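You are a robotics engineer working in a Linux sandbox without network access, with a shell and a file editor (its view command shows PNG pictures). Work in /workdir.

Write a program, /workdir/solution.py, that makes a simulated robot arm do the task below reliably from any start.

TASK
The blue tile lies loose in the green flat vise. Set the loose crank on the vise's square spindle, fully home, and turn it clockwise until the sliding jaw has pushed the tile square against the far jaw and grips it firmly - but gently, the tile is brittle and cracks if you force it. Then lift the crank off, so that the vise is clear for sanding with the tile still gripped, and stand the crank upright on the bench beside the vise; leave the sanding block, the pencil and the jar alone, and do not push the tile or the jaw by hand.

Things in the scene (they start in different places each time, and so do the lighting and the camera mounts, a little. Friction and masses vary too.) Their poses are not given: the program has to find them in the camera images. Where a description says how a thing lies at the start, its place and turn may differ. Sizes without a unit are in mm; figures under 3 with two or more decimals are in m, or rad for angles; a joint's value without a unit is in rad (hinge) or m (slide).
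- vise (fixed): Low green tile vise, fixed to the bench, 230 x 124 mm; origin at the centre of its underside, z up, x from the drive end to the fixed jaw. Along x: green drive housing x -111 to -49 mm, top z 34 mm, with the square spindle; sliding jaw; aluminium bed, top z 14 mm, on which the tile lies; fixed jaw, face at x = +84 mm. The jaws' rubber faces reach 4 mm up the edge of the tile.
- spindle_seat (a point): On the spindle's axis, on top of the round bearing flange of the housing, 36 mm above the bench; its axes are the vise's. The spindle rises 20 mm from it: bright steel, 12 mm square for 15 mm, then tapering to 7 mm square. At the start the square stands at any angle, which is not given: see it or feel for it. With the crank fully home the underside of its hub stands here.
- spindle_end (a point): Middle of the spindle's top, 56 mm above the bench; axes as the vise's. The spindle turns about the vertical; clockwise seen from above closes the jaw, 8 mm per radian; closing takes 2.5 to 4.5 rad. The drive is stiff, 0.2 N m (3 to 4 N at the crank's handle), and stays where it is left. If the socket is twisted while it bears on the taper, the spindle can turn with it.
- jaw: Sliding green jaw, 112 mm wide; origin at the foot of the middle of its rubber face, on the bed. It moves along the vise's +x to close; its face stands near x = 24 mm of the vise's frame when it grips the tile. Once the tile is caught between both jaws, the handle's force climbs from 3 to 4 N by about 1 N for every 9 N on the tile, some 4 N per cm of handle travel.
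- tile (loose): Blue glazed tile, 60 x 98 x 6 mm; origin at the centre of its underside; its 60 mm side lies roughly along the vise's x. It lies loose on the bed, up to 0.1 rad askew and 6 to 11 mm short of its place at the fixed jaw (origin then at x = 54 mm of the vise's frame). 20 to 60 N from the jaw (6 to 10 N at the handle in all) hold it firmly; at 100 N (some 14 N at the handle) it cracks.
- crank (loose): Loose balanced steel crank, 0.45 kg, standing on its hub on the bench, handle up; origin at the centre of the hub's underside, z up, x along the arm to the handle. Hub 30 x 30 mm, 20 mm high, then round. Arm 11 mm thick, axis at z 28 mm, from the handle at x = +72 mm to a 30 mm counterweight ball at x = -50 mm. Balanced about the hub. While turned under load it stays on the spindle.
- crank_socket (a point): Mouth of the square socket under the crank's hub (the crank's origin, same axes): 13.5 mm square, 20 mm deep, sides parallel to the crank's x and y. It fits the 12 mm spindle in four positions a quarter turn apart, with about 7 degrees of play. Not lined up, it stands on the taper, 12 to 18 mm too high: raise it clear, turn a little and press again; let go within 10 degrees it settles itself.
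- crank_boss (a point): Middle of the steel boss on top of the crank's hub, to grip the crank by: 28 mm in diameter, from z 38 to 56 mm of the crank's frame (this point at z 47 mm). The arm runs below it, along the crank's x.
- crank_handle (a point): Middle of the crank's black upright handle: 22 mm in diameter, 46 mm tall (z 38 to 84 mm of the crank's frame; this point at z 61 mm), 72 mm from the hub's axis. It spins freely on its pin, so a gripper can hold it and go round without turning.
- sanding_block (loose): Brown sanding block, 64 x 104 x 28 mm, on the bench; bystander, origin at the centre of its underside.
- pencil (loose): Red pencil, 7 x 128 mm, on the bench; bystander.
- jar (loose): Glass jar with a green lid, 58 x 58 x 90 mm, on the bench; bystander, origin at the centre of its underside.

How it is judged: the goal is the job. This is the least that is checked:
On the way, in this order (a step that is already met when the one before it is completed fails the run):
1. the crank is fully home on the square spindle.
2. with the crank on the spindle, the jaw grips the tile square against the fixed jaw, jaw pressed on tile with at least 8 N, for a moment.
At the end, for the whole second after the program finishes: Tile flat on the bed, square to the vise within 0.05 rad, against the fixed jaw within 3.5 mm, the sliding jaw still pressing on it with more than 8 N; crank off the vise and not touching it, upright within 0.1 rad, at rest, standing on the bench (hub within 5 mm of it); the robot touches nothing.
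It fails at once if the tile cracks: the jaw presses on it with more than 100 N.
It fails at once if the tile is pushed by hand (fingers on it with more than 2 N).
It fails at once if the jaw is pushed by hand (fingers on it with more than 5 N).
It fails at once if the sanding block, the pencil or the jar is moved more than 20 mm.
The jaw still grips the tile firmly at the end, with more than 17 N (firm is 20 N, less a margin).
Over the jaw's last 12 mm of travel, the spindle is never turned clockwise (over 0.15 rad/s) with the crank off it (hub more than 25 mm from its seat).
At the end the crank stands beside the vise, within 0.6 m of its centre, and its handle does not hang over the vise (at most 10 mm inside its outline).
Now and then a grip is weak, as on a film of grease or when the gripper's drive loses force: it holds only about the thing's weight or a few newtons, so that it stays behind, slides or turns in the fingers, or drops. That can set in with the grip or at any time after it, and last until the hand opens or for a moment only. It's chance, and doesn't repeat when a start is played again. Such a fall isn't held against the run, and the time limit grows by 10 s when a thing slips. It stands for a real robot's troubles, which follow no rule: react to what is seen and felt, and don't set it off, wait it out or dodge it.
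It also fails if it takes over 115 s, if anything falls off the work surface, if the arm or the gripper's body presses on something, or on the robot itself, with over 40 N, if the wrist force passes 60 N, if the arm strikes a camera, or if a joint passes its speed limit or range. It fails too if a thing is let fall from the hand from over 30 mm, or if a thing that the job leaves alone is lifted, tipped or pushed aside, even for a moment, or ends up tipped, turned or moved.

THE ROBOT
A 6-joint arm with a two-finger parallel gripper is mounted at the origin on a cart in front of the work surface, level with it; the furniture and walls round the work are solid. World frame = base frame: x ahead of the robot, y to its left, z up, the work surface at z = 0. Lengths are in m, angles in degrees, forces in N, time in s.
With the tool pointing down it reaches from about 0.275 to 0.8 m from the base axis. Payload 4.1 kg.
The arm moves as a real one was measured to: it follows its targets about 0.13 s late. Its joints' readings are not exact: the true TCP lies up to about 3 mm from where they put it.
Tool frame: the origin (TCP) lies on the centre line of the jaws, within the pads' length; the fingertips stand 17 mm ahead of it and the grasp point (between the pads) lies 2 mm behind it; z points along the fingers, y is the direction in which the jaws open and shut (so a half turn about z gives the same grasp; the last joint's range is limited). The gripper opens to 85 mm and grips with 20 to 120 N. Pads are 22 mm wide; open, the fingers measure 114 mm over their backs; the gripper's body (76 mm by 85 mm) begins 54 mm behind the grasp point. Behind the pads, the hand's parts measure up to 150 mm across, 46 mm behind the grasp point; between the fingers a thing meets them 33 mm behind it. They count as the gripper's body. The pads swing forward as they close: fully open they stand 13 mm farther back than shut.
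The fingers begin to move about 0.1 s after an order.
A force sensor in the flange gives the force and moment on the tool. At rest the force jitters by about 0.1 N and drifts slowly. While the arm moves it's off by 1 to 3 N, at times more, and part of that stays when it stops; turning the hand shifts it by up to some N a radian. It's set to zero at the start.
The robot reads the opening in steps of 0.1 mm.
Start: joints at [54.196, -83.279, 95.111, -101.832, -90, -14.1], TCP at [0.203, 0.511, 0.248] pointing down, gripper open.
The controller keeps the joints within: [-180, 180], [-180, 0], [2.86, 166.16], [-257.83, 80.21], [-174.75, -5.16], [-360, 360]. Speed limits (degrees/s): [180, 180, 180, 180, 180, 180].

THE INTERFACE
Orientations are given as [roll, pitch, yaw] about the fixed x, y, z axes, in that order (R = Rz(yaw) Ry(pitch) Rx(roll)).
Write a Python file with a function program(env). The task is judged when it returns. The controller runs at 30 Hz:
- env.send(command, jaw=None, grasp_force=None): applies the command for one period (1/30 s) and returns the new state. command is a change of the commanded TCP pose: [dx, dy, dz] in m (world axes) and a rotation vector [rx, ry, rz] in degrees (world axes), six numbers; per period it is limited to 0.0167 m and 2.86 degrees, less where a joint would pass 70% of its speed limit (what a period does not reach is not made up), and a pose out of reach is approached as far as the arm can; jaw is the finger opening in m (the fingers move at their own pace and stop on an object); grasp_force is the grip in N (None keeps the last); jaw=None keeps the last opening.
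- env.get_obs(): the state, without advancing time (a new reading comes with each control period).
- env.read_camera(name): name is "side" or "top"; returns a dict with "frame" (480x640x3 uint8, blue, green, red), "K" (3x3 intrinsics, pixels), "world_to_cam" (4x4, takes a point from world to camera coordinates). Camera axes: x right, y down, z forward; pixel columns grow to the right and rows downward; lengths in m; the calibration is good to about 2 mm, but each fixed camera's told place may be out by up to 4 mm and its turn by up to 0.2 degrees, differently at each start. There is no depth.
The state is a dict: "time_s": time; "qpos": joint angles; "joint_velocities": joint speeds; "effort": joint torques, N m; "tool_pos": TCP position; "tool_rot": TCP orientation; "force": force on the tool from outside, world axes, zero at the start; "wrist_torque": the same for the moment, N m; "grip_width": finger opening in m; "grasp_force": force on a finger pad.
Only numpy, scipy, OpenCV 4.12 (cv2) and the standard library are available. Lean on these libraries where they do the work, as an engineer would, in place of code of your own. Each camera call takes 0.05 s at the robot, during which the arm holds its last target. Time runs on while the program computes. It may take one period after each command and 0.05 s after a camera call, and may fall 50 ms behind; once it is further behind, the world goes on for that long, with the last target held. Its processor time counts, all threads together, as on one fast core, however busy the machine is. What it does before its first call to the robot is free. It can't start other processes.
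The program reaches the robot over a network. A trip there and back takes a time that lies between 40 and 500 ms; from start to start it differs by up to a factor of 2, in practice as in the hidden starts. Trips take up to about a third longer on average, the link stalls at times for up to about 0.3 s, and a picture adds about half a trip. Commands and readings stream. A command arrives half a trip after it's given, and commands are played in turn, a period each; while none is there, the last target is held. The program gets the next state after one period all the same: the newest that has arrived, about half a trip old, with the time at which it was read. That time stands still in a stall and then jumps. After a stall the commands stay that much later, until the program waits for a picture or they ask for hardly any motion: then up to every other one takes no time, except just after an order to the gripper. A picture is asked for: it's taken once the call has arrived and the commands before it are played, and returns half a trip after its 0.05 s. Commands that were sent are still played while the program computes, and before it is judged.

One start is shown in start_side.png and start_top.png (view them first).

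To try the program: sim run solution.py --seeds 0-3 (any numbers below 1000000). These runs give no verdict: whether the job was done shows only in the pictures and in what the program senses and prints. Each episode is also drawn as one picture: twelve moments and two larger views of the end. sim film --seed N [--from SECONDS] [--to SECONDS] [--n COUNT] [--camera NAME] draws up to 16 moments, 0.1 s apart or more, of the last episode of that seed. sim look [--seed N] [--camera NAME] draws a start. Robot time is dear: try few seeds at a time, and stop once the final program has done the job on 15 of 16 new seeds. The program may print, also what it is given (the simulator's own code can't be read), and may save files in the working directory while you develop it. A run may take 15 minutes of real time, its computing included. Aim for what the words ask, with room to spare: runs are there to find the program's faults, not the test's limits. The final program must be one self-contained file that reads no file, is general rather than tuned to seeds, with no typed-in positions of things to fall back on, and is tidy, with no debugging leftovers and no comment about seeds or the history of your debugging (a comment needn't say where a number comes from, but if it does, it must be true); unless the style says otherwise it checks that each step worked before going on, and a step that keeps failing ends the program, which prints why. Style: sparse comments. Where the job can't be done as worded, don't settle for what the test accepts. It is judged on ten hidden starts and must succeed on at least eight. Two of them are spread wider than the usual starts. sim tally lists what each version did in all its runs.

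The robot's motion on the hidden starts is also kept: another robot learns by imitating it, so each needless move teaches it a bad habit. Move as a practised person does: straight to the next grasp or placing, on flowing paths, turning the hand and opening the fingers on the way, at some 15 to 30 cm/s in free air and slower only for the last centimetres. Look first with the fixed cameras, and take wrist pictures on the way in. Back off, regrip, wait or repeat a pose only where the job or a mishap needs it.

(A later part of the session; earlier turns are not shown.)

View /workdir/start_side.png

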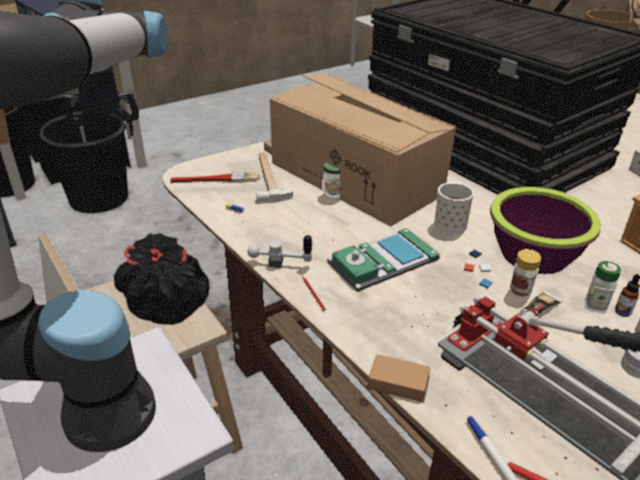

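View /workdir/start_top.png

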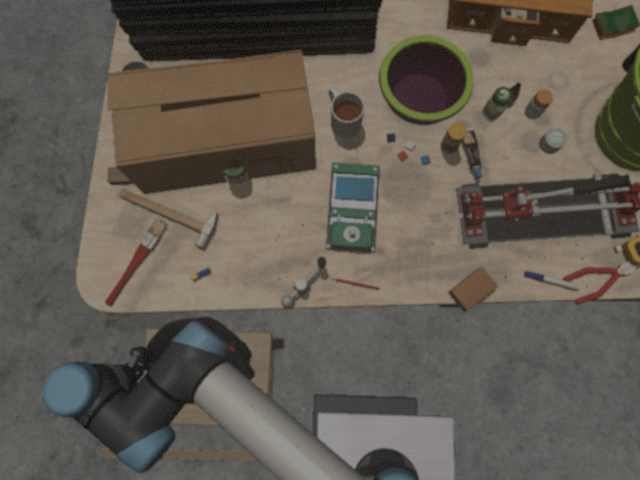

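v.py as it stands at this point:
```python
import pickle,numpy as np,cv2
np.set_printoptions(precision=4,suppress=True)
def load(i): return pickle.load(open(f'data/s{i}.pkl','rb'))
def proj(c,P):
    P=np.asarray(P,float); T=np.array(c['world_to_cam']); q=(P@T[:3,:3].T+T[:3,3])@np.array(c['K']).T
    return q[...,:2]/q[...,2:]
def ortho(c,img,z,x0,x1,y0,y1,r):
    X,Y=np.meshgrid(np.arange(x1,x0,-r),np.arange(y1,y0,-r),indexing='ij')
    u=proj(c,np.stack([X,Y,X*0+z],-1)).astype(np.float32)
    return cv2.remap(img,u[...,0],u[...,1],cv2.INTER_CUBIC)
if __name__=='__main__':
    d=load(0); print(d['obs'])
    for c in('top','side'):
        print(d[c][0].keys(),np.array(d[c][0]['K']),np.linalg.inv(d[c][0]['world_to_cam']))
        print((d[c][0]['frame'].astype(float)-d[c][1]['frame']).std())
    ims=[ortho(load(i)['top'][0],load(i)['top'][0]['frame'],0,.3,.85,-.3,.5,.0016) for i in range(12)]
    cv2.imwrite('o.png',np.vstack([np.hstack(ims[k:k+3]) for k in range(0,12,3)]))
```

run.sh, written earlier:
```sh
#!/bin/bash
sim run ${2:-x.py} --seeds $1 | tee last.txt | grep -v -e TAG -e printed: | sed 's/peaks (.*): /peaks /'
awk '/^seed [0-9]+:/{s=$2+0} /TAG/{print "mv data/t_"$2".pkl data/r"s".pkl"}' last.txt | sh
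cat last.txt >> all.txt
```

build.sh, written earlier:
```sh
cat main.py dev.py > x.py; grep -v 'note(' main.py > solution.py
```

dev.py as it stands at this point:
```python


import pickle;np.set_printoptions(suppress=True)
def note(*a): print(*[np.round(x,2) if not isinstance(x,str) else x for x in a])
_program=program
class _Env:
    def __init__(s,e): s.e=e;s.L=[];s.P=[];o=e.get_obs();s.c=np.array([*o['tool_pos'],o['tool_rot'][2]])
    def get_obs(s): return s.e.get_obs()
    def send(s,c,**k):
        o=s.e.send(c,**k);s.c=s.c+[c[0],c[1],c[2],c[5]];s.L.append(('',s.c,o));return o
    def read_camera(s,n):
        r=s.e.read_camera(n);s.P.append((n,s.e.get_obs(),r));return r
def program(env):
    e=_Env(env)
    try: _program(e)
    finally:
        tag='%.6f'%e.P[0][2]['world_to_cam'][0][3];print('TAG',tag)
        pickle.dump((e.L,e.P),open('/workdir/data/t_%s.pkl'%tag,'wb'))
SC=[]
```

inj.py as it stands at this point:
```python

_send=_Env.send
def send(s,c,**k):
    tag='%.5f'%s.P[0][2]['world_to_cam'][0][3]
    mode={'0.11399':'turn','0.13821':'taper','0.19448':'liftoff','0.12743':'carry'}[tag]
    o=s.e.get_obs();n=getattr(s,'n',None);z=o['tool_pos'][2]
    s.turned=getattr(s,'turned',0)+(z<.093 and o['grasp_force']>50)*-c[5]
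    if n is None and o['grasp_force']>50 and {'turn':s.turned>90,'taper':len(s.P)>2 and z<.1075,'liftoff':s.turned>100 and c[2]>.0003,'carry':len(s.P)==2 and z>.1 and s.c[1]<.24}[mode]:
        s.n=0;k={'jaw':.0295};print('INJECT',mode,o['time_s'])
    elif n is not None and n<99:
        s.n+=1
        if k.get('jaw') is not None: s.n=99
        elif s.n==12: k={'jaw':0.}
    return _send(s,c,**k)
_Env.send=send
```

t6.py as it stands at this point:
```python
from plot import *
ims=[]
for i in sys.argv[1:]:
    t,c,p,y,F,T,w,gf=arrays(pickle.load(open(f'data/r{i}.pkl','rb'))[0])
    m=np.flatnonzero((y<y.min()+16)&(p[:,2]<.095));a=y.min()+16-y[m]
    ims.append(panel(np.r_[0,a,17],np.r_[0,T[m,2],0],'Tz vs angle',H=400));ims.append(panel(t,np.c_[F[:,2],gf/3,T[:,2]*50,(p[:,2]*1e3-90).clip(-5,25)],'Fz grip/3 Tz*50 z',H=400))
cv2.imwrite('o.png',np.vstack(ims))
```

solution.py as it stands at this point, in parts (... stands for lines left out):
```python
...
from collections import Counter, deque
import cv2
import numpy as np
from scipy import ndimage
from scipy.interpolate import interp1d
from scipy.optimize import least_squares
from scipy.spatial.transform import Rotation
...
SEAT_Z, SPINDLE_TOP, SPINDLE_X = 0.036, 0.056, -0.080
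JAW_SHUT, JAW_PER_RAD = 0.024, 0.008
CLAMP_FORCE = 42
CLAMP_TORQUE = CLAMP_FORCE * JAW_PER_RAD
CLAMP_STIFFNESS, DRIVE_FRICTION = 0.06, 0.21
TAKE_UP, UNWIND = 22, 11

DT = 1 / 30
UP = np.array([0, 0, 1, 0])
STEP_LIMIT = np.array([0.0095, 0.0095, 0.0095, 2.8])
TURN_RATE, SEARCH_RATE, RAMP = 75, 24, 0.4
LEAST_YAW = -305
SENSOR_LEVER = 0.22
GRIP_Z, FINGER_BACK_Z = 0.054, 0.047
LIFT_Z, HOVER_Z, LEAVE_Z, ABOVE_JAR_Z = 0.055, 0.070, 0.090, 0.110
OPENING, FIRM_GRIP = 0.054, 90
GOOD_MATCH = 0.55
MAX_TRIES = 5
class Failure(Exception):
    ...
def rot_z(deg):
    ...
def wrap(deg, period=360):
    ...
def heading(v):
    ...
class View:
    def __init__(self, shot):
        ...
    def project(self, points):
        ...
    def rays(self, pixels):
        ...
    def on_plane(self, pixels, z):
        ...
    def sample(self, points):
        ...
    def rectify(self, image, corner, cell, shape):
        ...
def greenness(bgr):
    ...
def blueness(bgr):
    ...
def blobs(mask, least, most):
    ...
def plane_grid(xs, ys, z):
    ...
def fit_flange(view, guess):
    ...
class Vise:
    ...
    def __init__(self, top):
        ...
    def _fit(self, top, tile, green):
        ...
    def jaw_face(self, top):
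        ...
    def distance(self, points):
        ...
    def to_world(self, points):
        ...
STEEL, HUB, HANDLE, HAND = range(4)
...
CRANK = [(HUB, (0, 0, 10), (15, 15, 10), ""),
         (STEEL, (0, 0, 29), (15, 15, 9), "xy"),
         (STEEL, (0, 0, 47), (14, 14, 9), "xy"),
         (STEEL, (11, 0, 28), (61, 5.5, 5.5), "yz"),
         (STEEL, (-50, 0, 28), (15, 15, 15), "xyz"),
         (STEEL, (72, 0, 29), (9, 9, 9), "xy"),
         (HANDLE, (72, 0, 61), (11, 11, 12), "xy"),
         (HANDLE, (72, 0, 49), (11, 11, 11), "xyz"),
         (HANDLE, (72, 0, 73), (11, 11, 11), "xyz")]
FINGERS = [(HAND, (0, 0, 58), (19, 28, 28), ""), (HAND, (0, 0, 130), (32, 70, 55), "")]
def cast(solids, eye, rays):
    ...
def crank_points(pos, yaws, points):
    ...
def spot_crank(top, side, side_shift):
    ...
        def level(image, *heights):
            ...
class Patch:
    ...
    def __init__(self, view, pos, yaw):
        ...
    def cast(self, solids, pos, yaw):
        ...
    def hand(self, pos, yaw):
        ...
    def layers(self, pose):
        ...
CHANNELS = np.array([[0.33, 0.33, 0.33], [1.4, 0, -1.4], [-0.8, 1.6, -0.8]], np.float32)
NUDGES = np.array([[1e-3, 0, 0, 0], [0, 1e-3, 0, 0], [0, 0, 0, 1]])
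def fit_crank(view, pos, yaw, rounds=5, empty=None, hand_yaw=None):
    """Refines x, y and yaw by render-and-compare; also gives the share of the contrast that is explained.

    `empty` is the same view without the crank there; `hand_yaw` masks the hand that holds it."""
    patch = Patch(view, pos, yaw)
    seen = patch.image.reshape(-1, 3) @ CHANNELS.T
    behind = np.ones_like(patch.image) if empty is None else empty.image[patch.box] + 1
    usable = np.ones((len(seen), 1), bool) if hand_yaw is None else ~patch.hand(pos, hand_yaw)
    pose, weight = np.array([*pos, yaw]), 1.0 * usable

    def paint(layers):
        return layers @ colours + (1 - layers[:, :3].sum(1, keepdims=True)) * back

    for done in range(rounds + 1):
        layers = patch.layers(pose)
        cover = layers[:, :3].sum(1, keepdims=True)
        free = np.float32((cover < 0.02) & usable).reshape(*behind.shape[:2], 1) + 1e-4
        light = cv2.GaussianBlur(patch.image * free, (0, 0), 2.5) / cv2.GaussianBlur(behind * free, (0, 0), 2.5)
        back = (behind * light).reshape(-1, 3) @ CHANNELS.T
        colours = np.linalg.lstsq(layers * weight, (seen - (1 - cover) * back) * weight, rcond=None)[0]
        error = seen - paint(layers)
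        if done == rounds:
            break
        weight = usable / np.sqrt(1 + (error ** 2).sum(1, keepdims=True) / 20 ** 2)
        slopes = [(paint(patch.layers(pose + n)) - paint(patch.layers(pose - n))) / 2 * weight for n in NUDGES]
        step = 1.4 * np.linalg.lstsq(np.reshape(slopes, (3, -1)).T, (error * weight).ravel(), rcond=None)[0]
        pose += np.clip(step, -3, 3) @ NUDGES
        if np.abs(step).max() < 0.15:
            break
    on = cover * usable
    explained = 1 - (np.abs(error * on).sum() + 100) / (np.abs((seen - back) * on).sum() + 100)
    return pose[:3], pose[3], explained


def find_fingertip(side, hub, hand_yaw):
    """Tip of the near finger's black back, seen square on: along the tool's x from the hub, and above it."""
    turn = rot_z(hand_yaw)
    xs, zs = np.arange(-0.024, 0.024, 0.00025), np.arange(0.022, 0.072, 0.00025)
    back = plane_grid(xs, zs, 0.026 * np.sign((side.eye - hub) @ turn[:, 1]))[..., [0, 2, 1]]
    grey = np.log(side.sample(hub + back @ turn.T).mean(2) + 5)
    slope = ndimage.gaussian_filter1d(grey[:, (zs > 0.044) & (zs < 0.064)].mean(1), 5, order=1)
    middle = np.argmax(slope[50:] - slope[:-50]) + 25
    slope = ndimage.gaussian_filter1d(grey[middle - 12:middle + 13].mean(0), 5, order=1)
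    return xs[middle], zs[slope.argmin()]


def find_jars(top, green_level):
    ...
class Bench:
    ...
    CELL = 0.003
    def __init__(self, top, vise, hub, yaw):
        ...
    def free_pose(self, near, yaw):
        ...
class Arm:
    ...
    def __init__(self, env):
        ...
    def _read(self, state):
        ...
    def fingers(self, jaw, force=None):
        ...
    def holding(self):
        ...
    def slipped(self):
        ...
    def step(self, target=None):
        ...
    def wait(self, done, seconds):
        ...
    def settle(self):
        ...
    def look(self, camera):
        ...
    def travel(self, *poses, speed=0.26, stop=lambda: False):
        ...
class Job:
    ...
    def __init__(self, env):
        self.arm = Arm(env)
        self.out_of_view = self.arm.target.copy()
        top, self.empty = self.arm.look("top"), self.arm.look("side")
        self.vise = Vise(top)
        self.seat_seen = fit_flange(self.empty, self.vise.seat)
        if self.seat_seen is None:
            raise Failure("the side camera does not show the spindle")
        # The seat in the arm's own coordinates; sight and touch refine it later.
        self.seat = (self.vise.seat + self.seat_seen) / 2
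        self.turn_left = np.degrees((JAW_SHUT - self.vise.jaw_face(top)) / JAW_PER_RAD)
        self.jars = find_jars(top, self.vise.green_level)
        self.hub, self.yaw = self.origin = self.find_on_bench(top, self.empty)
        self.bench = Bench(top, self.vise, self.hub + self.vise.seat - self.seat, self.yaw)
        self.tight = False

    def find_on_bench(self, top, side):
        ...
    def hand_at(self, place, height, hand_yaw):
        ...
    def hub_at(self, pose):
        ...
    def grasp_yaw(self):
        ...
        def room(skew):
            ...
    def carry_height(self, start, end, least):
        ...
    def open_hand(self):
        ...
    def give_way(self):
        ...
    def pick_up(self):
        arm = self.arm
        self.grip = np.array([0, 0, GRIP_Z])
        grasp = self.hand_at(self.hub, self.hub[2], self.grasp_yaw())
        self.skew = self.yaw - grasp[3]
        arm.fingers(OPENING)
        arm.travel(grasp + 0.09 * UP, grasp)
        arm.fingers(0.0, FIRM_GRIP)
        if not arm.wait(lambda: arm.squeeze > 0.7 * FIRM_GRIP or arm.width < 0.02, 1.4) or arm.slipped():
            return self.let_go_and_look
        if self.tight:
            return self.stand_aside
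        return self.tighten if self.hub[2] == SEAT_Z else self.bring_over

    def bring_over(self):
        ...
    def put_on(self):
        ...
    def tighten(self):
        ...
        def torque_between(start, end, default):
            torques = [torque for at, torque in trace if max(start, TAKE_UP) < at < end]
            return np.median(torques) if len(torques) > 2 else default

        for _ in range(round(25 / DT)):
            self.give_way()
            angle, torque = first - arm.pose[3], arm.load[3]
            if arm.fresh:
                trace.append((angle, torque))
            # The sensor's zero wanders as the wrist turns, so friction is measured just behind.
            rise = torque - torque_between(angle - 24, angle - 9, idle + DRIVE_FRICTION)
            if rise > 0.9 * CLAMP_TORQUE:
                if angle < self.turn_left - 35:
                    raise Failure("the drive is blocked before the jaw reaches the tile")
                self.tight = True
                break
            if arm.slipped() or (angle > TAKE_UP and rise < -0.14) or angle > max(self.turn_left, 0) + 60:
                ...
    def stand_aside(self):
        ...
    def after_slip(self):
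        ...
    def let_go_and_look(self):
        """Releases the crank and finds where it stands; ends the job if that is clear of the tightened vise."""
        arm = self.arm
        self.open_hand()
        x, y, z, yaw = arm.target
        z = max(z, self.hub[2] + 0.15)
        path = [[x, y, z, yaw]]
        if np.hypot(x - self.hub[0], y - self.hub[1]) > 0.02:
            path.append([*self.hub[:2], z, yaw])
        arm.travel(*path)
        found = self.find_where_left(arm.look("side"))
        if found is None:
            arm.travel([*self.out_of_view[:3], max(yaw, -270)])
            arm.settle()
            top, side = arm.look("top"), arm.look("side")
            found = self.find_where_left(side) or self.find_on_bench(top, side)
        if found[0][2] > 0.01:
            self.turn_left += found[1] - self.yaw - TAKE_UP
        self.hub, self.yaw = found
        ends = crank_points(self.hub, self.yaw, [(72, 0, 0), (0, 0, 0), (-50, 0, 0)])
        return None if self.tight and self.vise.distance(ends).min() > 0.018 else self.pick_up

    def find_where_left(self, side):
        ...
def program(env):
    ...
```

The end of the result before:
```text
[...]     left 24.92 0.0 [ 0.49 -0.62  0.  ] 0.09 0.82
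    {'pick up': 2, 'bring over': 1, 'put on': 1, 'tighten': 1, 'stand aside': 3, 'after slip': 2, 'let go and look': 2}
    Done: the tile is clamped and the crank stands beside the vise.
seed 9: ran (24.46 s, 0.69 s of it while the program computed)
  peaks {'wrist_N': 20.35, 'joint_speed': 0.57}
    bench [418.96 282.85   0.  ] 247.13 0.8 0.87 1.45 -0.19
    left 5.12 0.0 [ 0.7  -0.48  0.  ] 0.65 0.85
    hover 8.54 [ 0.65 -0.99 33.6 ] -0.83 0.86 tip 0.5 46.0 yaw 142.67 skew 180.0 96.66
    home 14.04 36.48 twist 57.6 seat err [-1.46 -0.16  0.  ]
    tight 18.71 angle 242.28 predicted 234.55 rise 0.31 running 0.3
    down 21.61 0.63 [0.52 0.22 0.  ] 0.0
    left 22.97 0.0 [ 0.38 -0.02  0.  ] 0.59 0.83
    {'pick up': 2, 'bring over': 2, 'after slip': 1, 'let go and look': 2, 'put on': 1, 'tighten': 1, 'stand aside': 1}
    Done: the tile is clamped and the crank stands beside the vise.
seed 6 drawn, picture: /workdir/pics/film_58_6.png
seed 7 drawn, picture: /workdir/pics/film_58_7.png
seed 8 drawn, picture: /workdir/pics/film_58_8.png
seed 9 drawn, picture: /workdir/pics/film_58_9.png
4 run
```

```bash
cd /workdir; python3 plot.py data/r8.pkl 10 22 o1.png; sed -i 's/np.round(x,2) if/np.round(np.array(x,float),2) if/' dev.py; python3 - <<'E'
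s=open('main.py').read()
def rep(a,b):
    global s
    assert s.count(a)==1,a
    s=s.replace(a,b)
rep('self.turn_left += found[1] - self.yaw - TAKE_UP','self.turn_left = min(self.turn_left + max(found[1] - self.yaw, 0), self.whole_turn)')
rep('self.turn_left = np.degrees','self.whole_turn = self.turn_left = np.degrees')
rep('max(self.turn_left, 0) + 60','max(self.turn_left, 0) + 70')
rep('LEAST_YAW = -305','LEAST_YAW = -300')
rep('''        if self.tight:
            return self.stand_aside
        return self.tighten if''','''        self.grip[2] = arm.pose[2] - self.hub[2]
        if self.tight:
            return self.stand_aside
        return self.tighten if''')
open('main.py','w').write(s)
E
sed -i "s/len(s.P)==2 and z>.1 and s.c\[1\]<.24/z>.1 and s.c[1]<.24/" inj.py
sh build.sh; cat x.py inj.py > xi.py; ./run.sh 6,7,9 xi.py
```

View /workdir/o1.png

```text
seed 6: ran (23.79 s, 1.02 s of it while the program computed)
  peaks {'wrist_N': 17.88, 'joint_speed': 0.42}
    bench [468.77 322.36   0.  ] 230.96 0.78 0.86 2.18 -0.29
    hover 5.6 [ 2.68 -0.03 33.62] -0.49 0.8 tip 1.0 47.5 yaw -36.88 skew 180.0 102.94
    home 8.83 36.22 twist 0.0 seat err [-0.24  0.33  0.  ]
    INJECT turn 9.8667
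    slip in turn 10.13 64.07 -0.01 1.0
    left 11.49 36.0 [-1.02 -0.93  0.  ] 27.71 0.83
    tight 17.71 angle 142.05 predicted 120.3 rise 0.31 running 0.01
    down 20.78 0.42 [0.56 0.31 0.  ] 0.0
    left 22.26 0.0 [1.28 0.93 0.  ] -1.13 0.81
    {'pick up': 2, 'bring over': 1, 'put on': 1, 'tighten': 2, 'let go and look': 2, 'stand aside': 1}
    Done: the tile is clamped and the crank stands beside the vise.
seed 7: ran (22.9 s, 1.1 s of it while the program computed)
  peaks {'wrist_N': 17.51, 'joint_speed': 0.56}
    bench [511.98 332.72   0.  ] 234.95 0.84 0.87 2.04 1.42
    hover 6.17 [-0.78  0.34 33.7 ] -0.92 0.83 tip -1.0 46.25 yaw 145.06 skew 180.0 105.54
    INJECT taper 7.7333
    left 9.56 36.0 [-1.33 -0.77  0.  ] -25.19 0.82
    tight 16.46 angle 181.31 predicted 162.93 rise 0.31 running 0.18
    down 19.69 0.42 [0.48 0.24 0.  ] 0.0
    left 21.28 0.0 [ 0.35 -0.69  0.  ] 1.63 0.77
    {'pick up': 2, 'bring over': 1, 'put on': 1, 'let go and look': 2, 'tighten': 1, 'stand aside': 1}
    Done: the tile is clamped and the crank stands beside the vise.
seed 9: ran (27.78 s, 2.02 s of it while the program computed)
  peaks {'wrist_N': 10.54, 'joint_speed': 0.57}
    bench [418.96 282.85   0.  ] 247.13 0.8 0.87 1.45 -0.19
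    INJECT carry 3.9167
    left 6.48 0.0 [ 3.46 -5.59  0.  ] 0.34 0.27
    left 9.17 0.0 [-8.54  4.09  0.  ] 7.69 0.69
    left 13.33 0.0 [-3.59  3.43  0.  ] 5.04 0.54
    left 15.96 0.0 [-2.74  3.46  0.  ] 3.08 0.72
    left 20.12 0.0 [-1.47  2.76  0.  ] 1.93 0.57
    left 23.16 0.0 [-0.    3.23  0.  ] -0.39 0.6
    left 26.22 0.0 [-1.19  0.46  0.  ] 0.91 0.57
    Stopped: the crank keeps slipping or will not go on; steps tried: {'pick up': 6, 'bring over': 1, 'after slip': 2, 'stand aside': 1, 'let go and look': 5}
seed 6 drawn, picture: /workdir/pics/film_61_6.png
seed 7 drawn, picture: /workdir/pics/film_61_7.png
seed 9 drawn, picture: /workdir/pics/film_61_9.png
3 run
```

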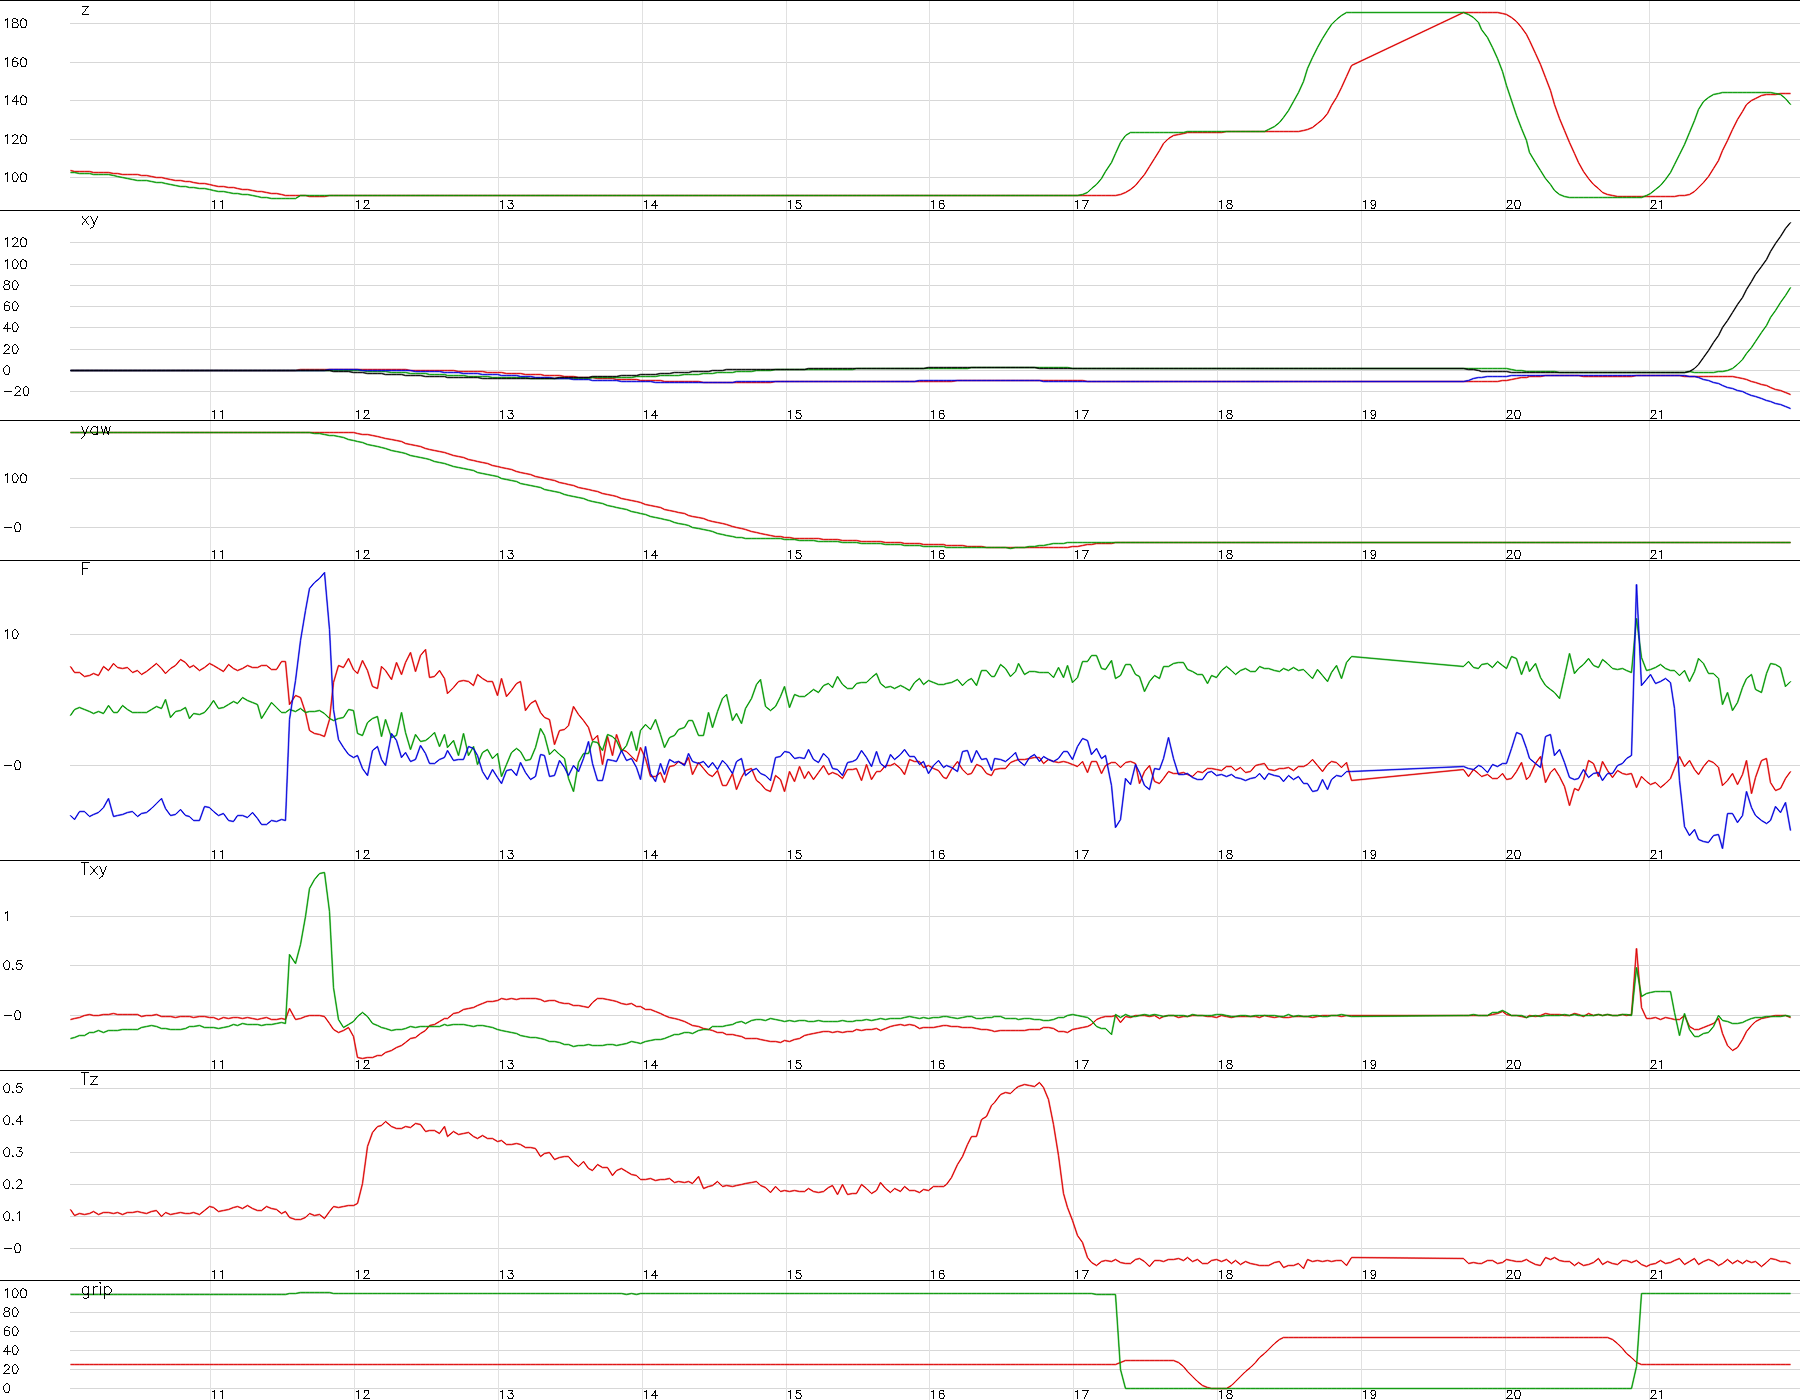

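```bash
cd /workdir; python3 - <<'E'
s=open('main.py').read()
a=s.index('    explained = 1 -');b=s.index('def find_fingertip')
s=s[:a]+'''    explained = 1 - (np.abs(error * on).sum() + 100) / (np.abs((seen - back) * on).sum() + 100)
    steel, _, handle = (seen[:, 0] @ (layers * usable))[:3] / ((layers * usable).sum(0)[:3] + 1e-6)
    if rounds: RAT.append((round(explained,2),round(handle/(steel+1e-6),2))) # note(
    return pose[:3], pose[3], explained if handle < 0.85 * steel else -1.0


'''+s[b:]
open('main.py','w').write(s)
E
echo 'RAT=[]' >> dev.py; sh build.sh; cat > replay.py <<'E'
import x,sys,pickle,numpy as np
from x import *
from v import load
x.note=lambda *a:0
class E:
    def __init__(s,o,t,d): s.o=o;s.d={'top':t,'side':d}
    def get_obs(s): return s.o
    def read_camera(s,n): return s.d[n]
for i in range(42):
    d=load(i);Job(E(d['obs'],d['top'][0],d['side'][0]))
print(np.sort(np.array(RAT)[:,1])[-12:])
for i in (0,2,6,7,8,10,11):
    L,P=pickle.load(open(f'data/r{i}.pkl','rb'));j=Job(E(P[0][1],P[0][2],P[1][2]));RAT.clear()
    c=L[-1][1];sh=j.seat_seen-j.seat;v=View(P[-1][2])
    for k in(0,30,180,200): fit_crank(v,np.r_[c[:2],0]+sh,c[3]+k,10)
    print(i,np.array(RAT).tolist())
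L,P=pickle.load(open('data/r9.pkl','rb'));j=Job(E(P[0][1],P[0][2],P[1][2]));RAT.clear();x.note=note
for p in P[2:]:
    if p[0]=='side': j.find_where_left(View(p[2]))
print(np.array(RAT).tolist());print(j.find_on_bench(View(P[3][2]),View(P[4][2])))
E
OMP_NUM_THREADS=1 python3 replay.py
```

View /workdir/pics/film_61_9.png

```text
[0.57 0.57 0.59 0.59 0.6  0.61 0.61 0.62 0.62 0.63 0.66 0.7 ]
0 [[0.47, 0.5600000023841858], [0.79, 0.4399999976158142], [0.45, 1.3600000143051147], [0.57, 1.340000033378601]]
2 [[0.81, 0.36000001430511475], [0.47, 0.47999998927116394], [0.61, 1.340000033378601], [0.51, 1.309999942779541]]
6 [[0.47, 1.100000023841858], [0.46, 1.2699999809265137], [0.81, 0.36000001430511475], [0.8, 0.3700000047683716]]
7 [[0.44, 1.6100000143051147], [0.38, 1.8200000524520874], [0.77, 0.550000011920929], [0.77, 0.550000011920929]]
8 [[0.46, 1.3200000524520874], [0.34, 1.2899999618530273], [0.83, 0.6499999761581421], [0.82, 0.6499999761581421]]
10 [[0.3, 1.3300000429153442], [0.38, 1.3300000429153442], [0.48, 1.350000023841858], [0.71, 0.7799999713897705]]
11 [[0.54, 1.2799999713897705], [0.37, 1.350000023841858], [0.84, 0.6299999952316284], [0.58, 0.9300000071525574]]
left 0.19 0.0 [-3.05  0.51  0.  ] 1.73 -1.0
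left 0.19 0.0 [-8.59  1.16  0.  ] 5.48 -1.0
left 0.19 0.0 [-4.52 -3.72  0.  ] 3.56 -1.0
left 0.19 0.0 [-8.82  0.31  0.  ] 5.68 -1.0
left 0.19 0.0 [-5.83 -3.38  0.  ] 3.69 -1.0
left 0.19 0.0 [-7.36 -2.76  0.  ] 5.13 -1.0
left 0.19 0.0 [-8.03 -2.26  0.  ] 5.7 -1.0
[[0.32, 0.9300000071525574], [0.66, 1.0299999713897705], [0.27, 0.9700000286102295], [0.67, 1.0299999713897705], [0.35, 0.9800000190734863], [0.43, 0.9900000095367432], [0.49, 1.0]]
bench [503.61 188.43   0.  ] 305.17 -1.0 -1.0 6.0 2.03
bench [561.3   46.27   0.  ] 98.35 0.31 -1.0 1.29 2.22
bench [549.08  82.93   0.  ] 213.14 0.18 -1.0 2.36 -2.33
bench [504.28 194.46   0.  ] 314.03 -1.0 -1.0 1.85 -2.31
bench [589.18  95.18   0.  ] 106.63 0.55 -1.0 2.63 -5.97
Traceback (most recent call last):
  File "/workdir/replay.py", line 20, in <module>
    print(np.array(RAT).tolist());print(j.find_on_bench(View(P[3][2]),View(P[4][2])))
                                        ~~~~~~~~~~~~~~~^^^^^^^^^^^^^^^^^^^^^^^^^^^^^
  File "/workdir/x.py", line 490, in find_on_bench
    raise Failure("no crank is to be seen standing on the bench")
x.Failure: no crank is to be seen standing on the bench
```

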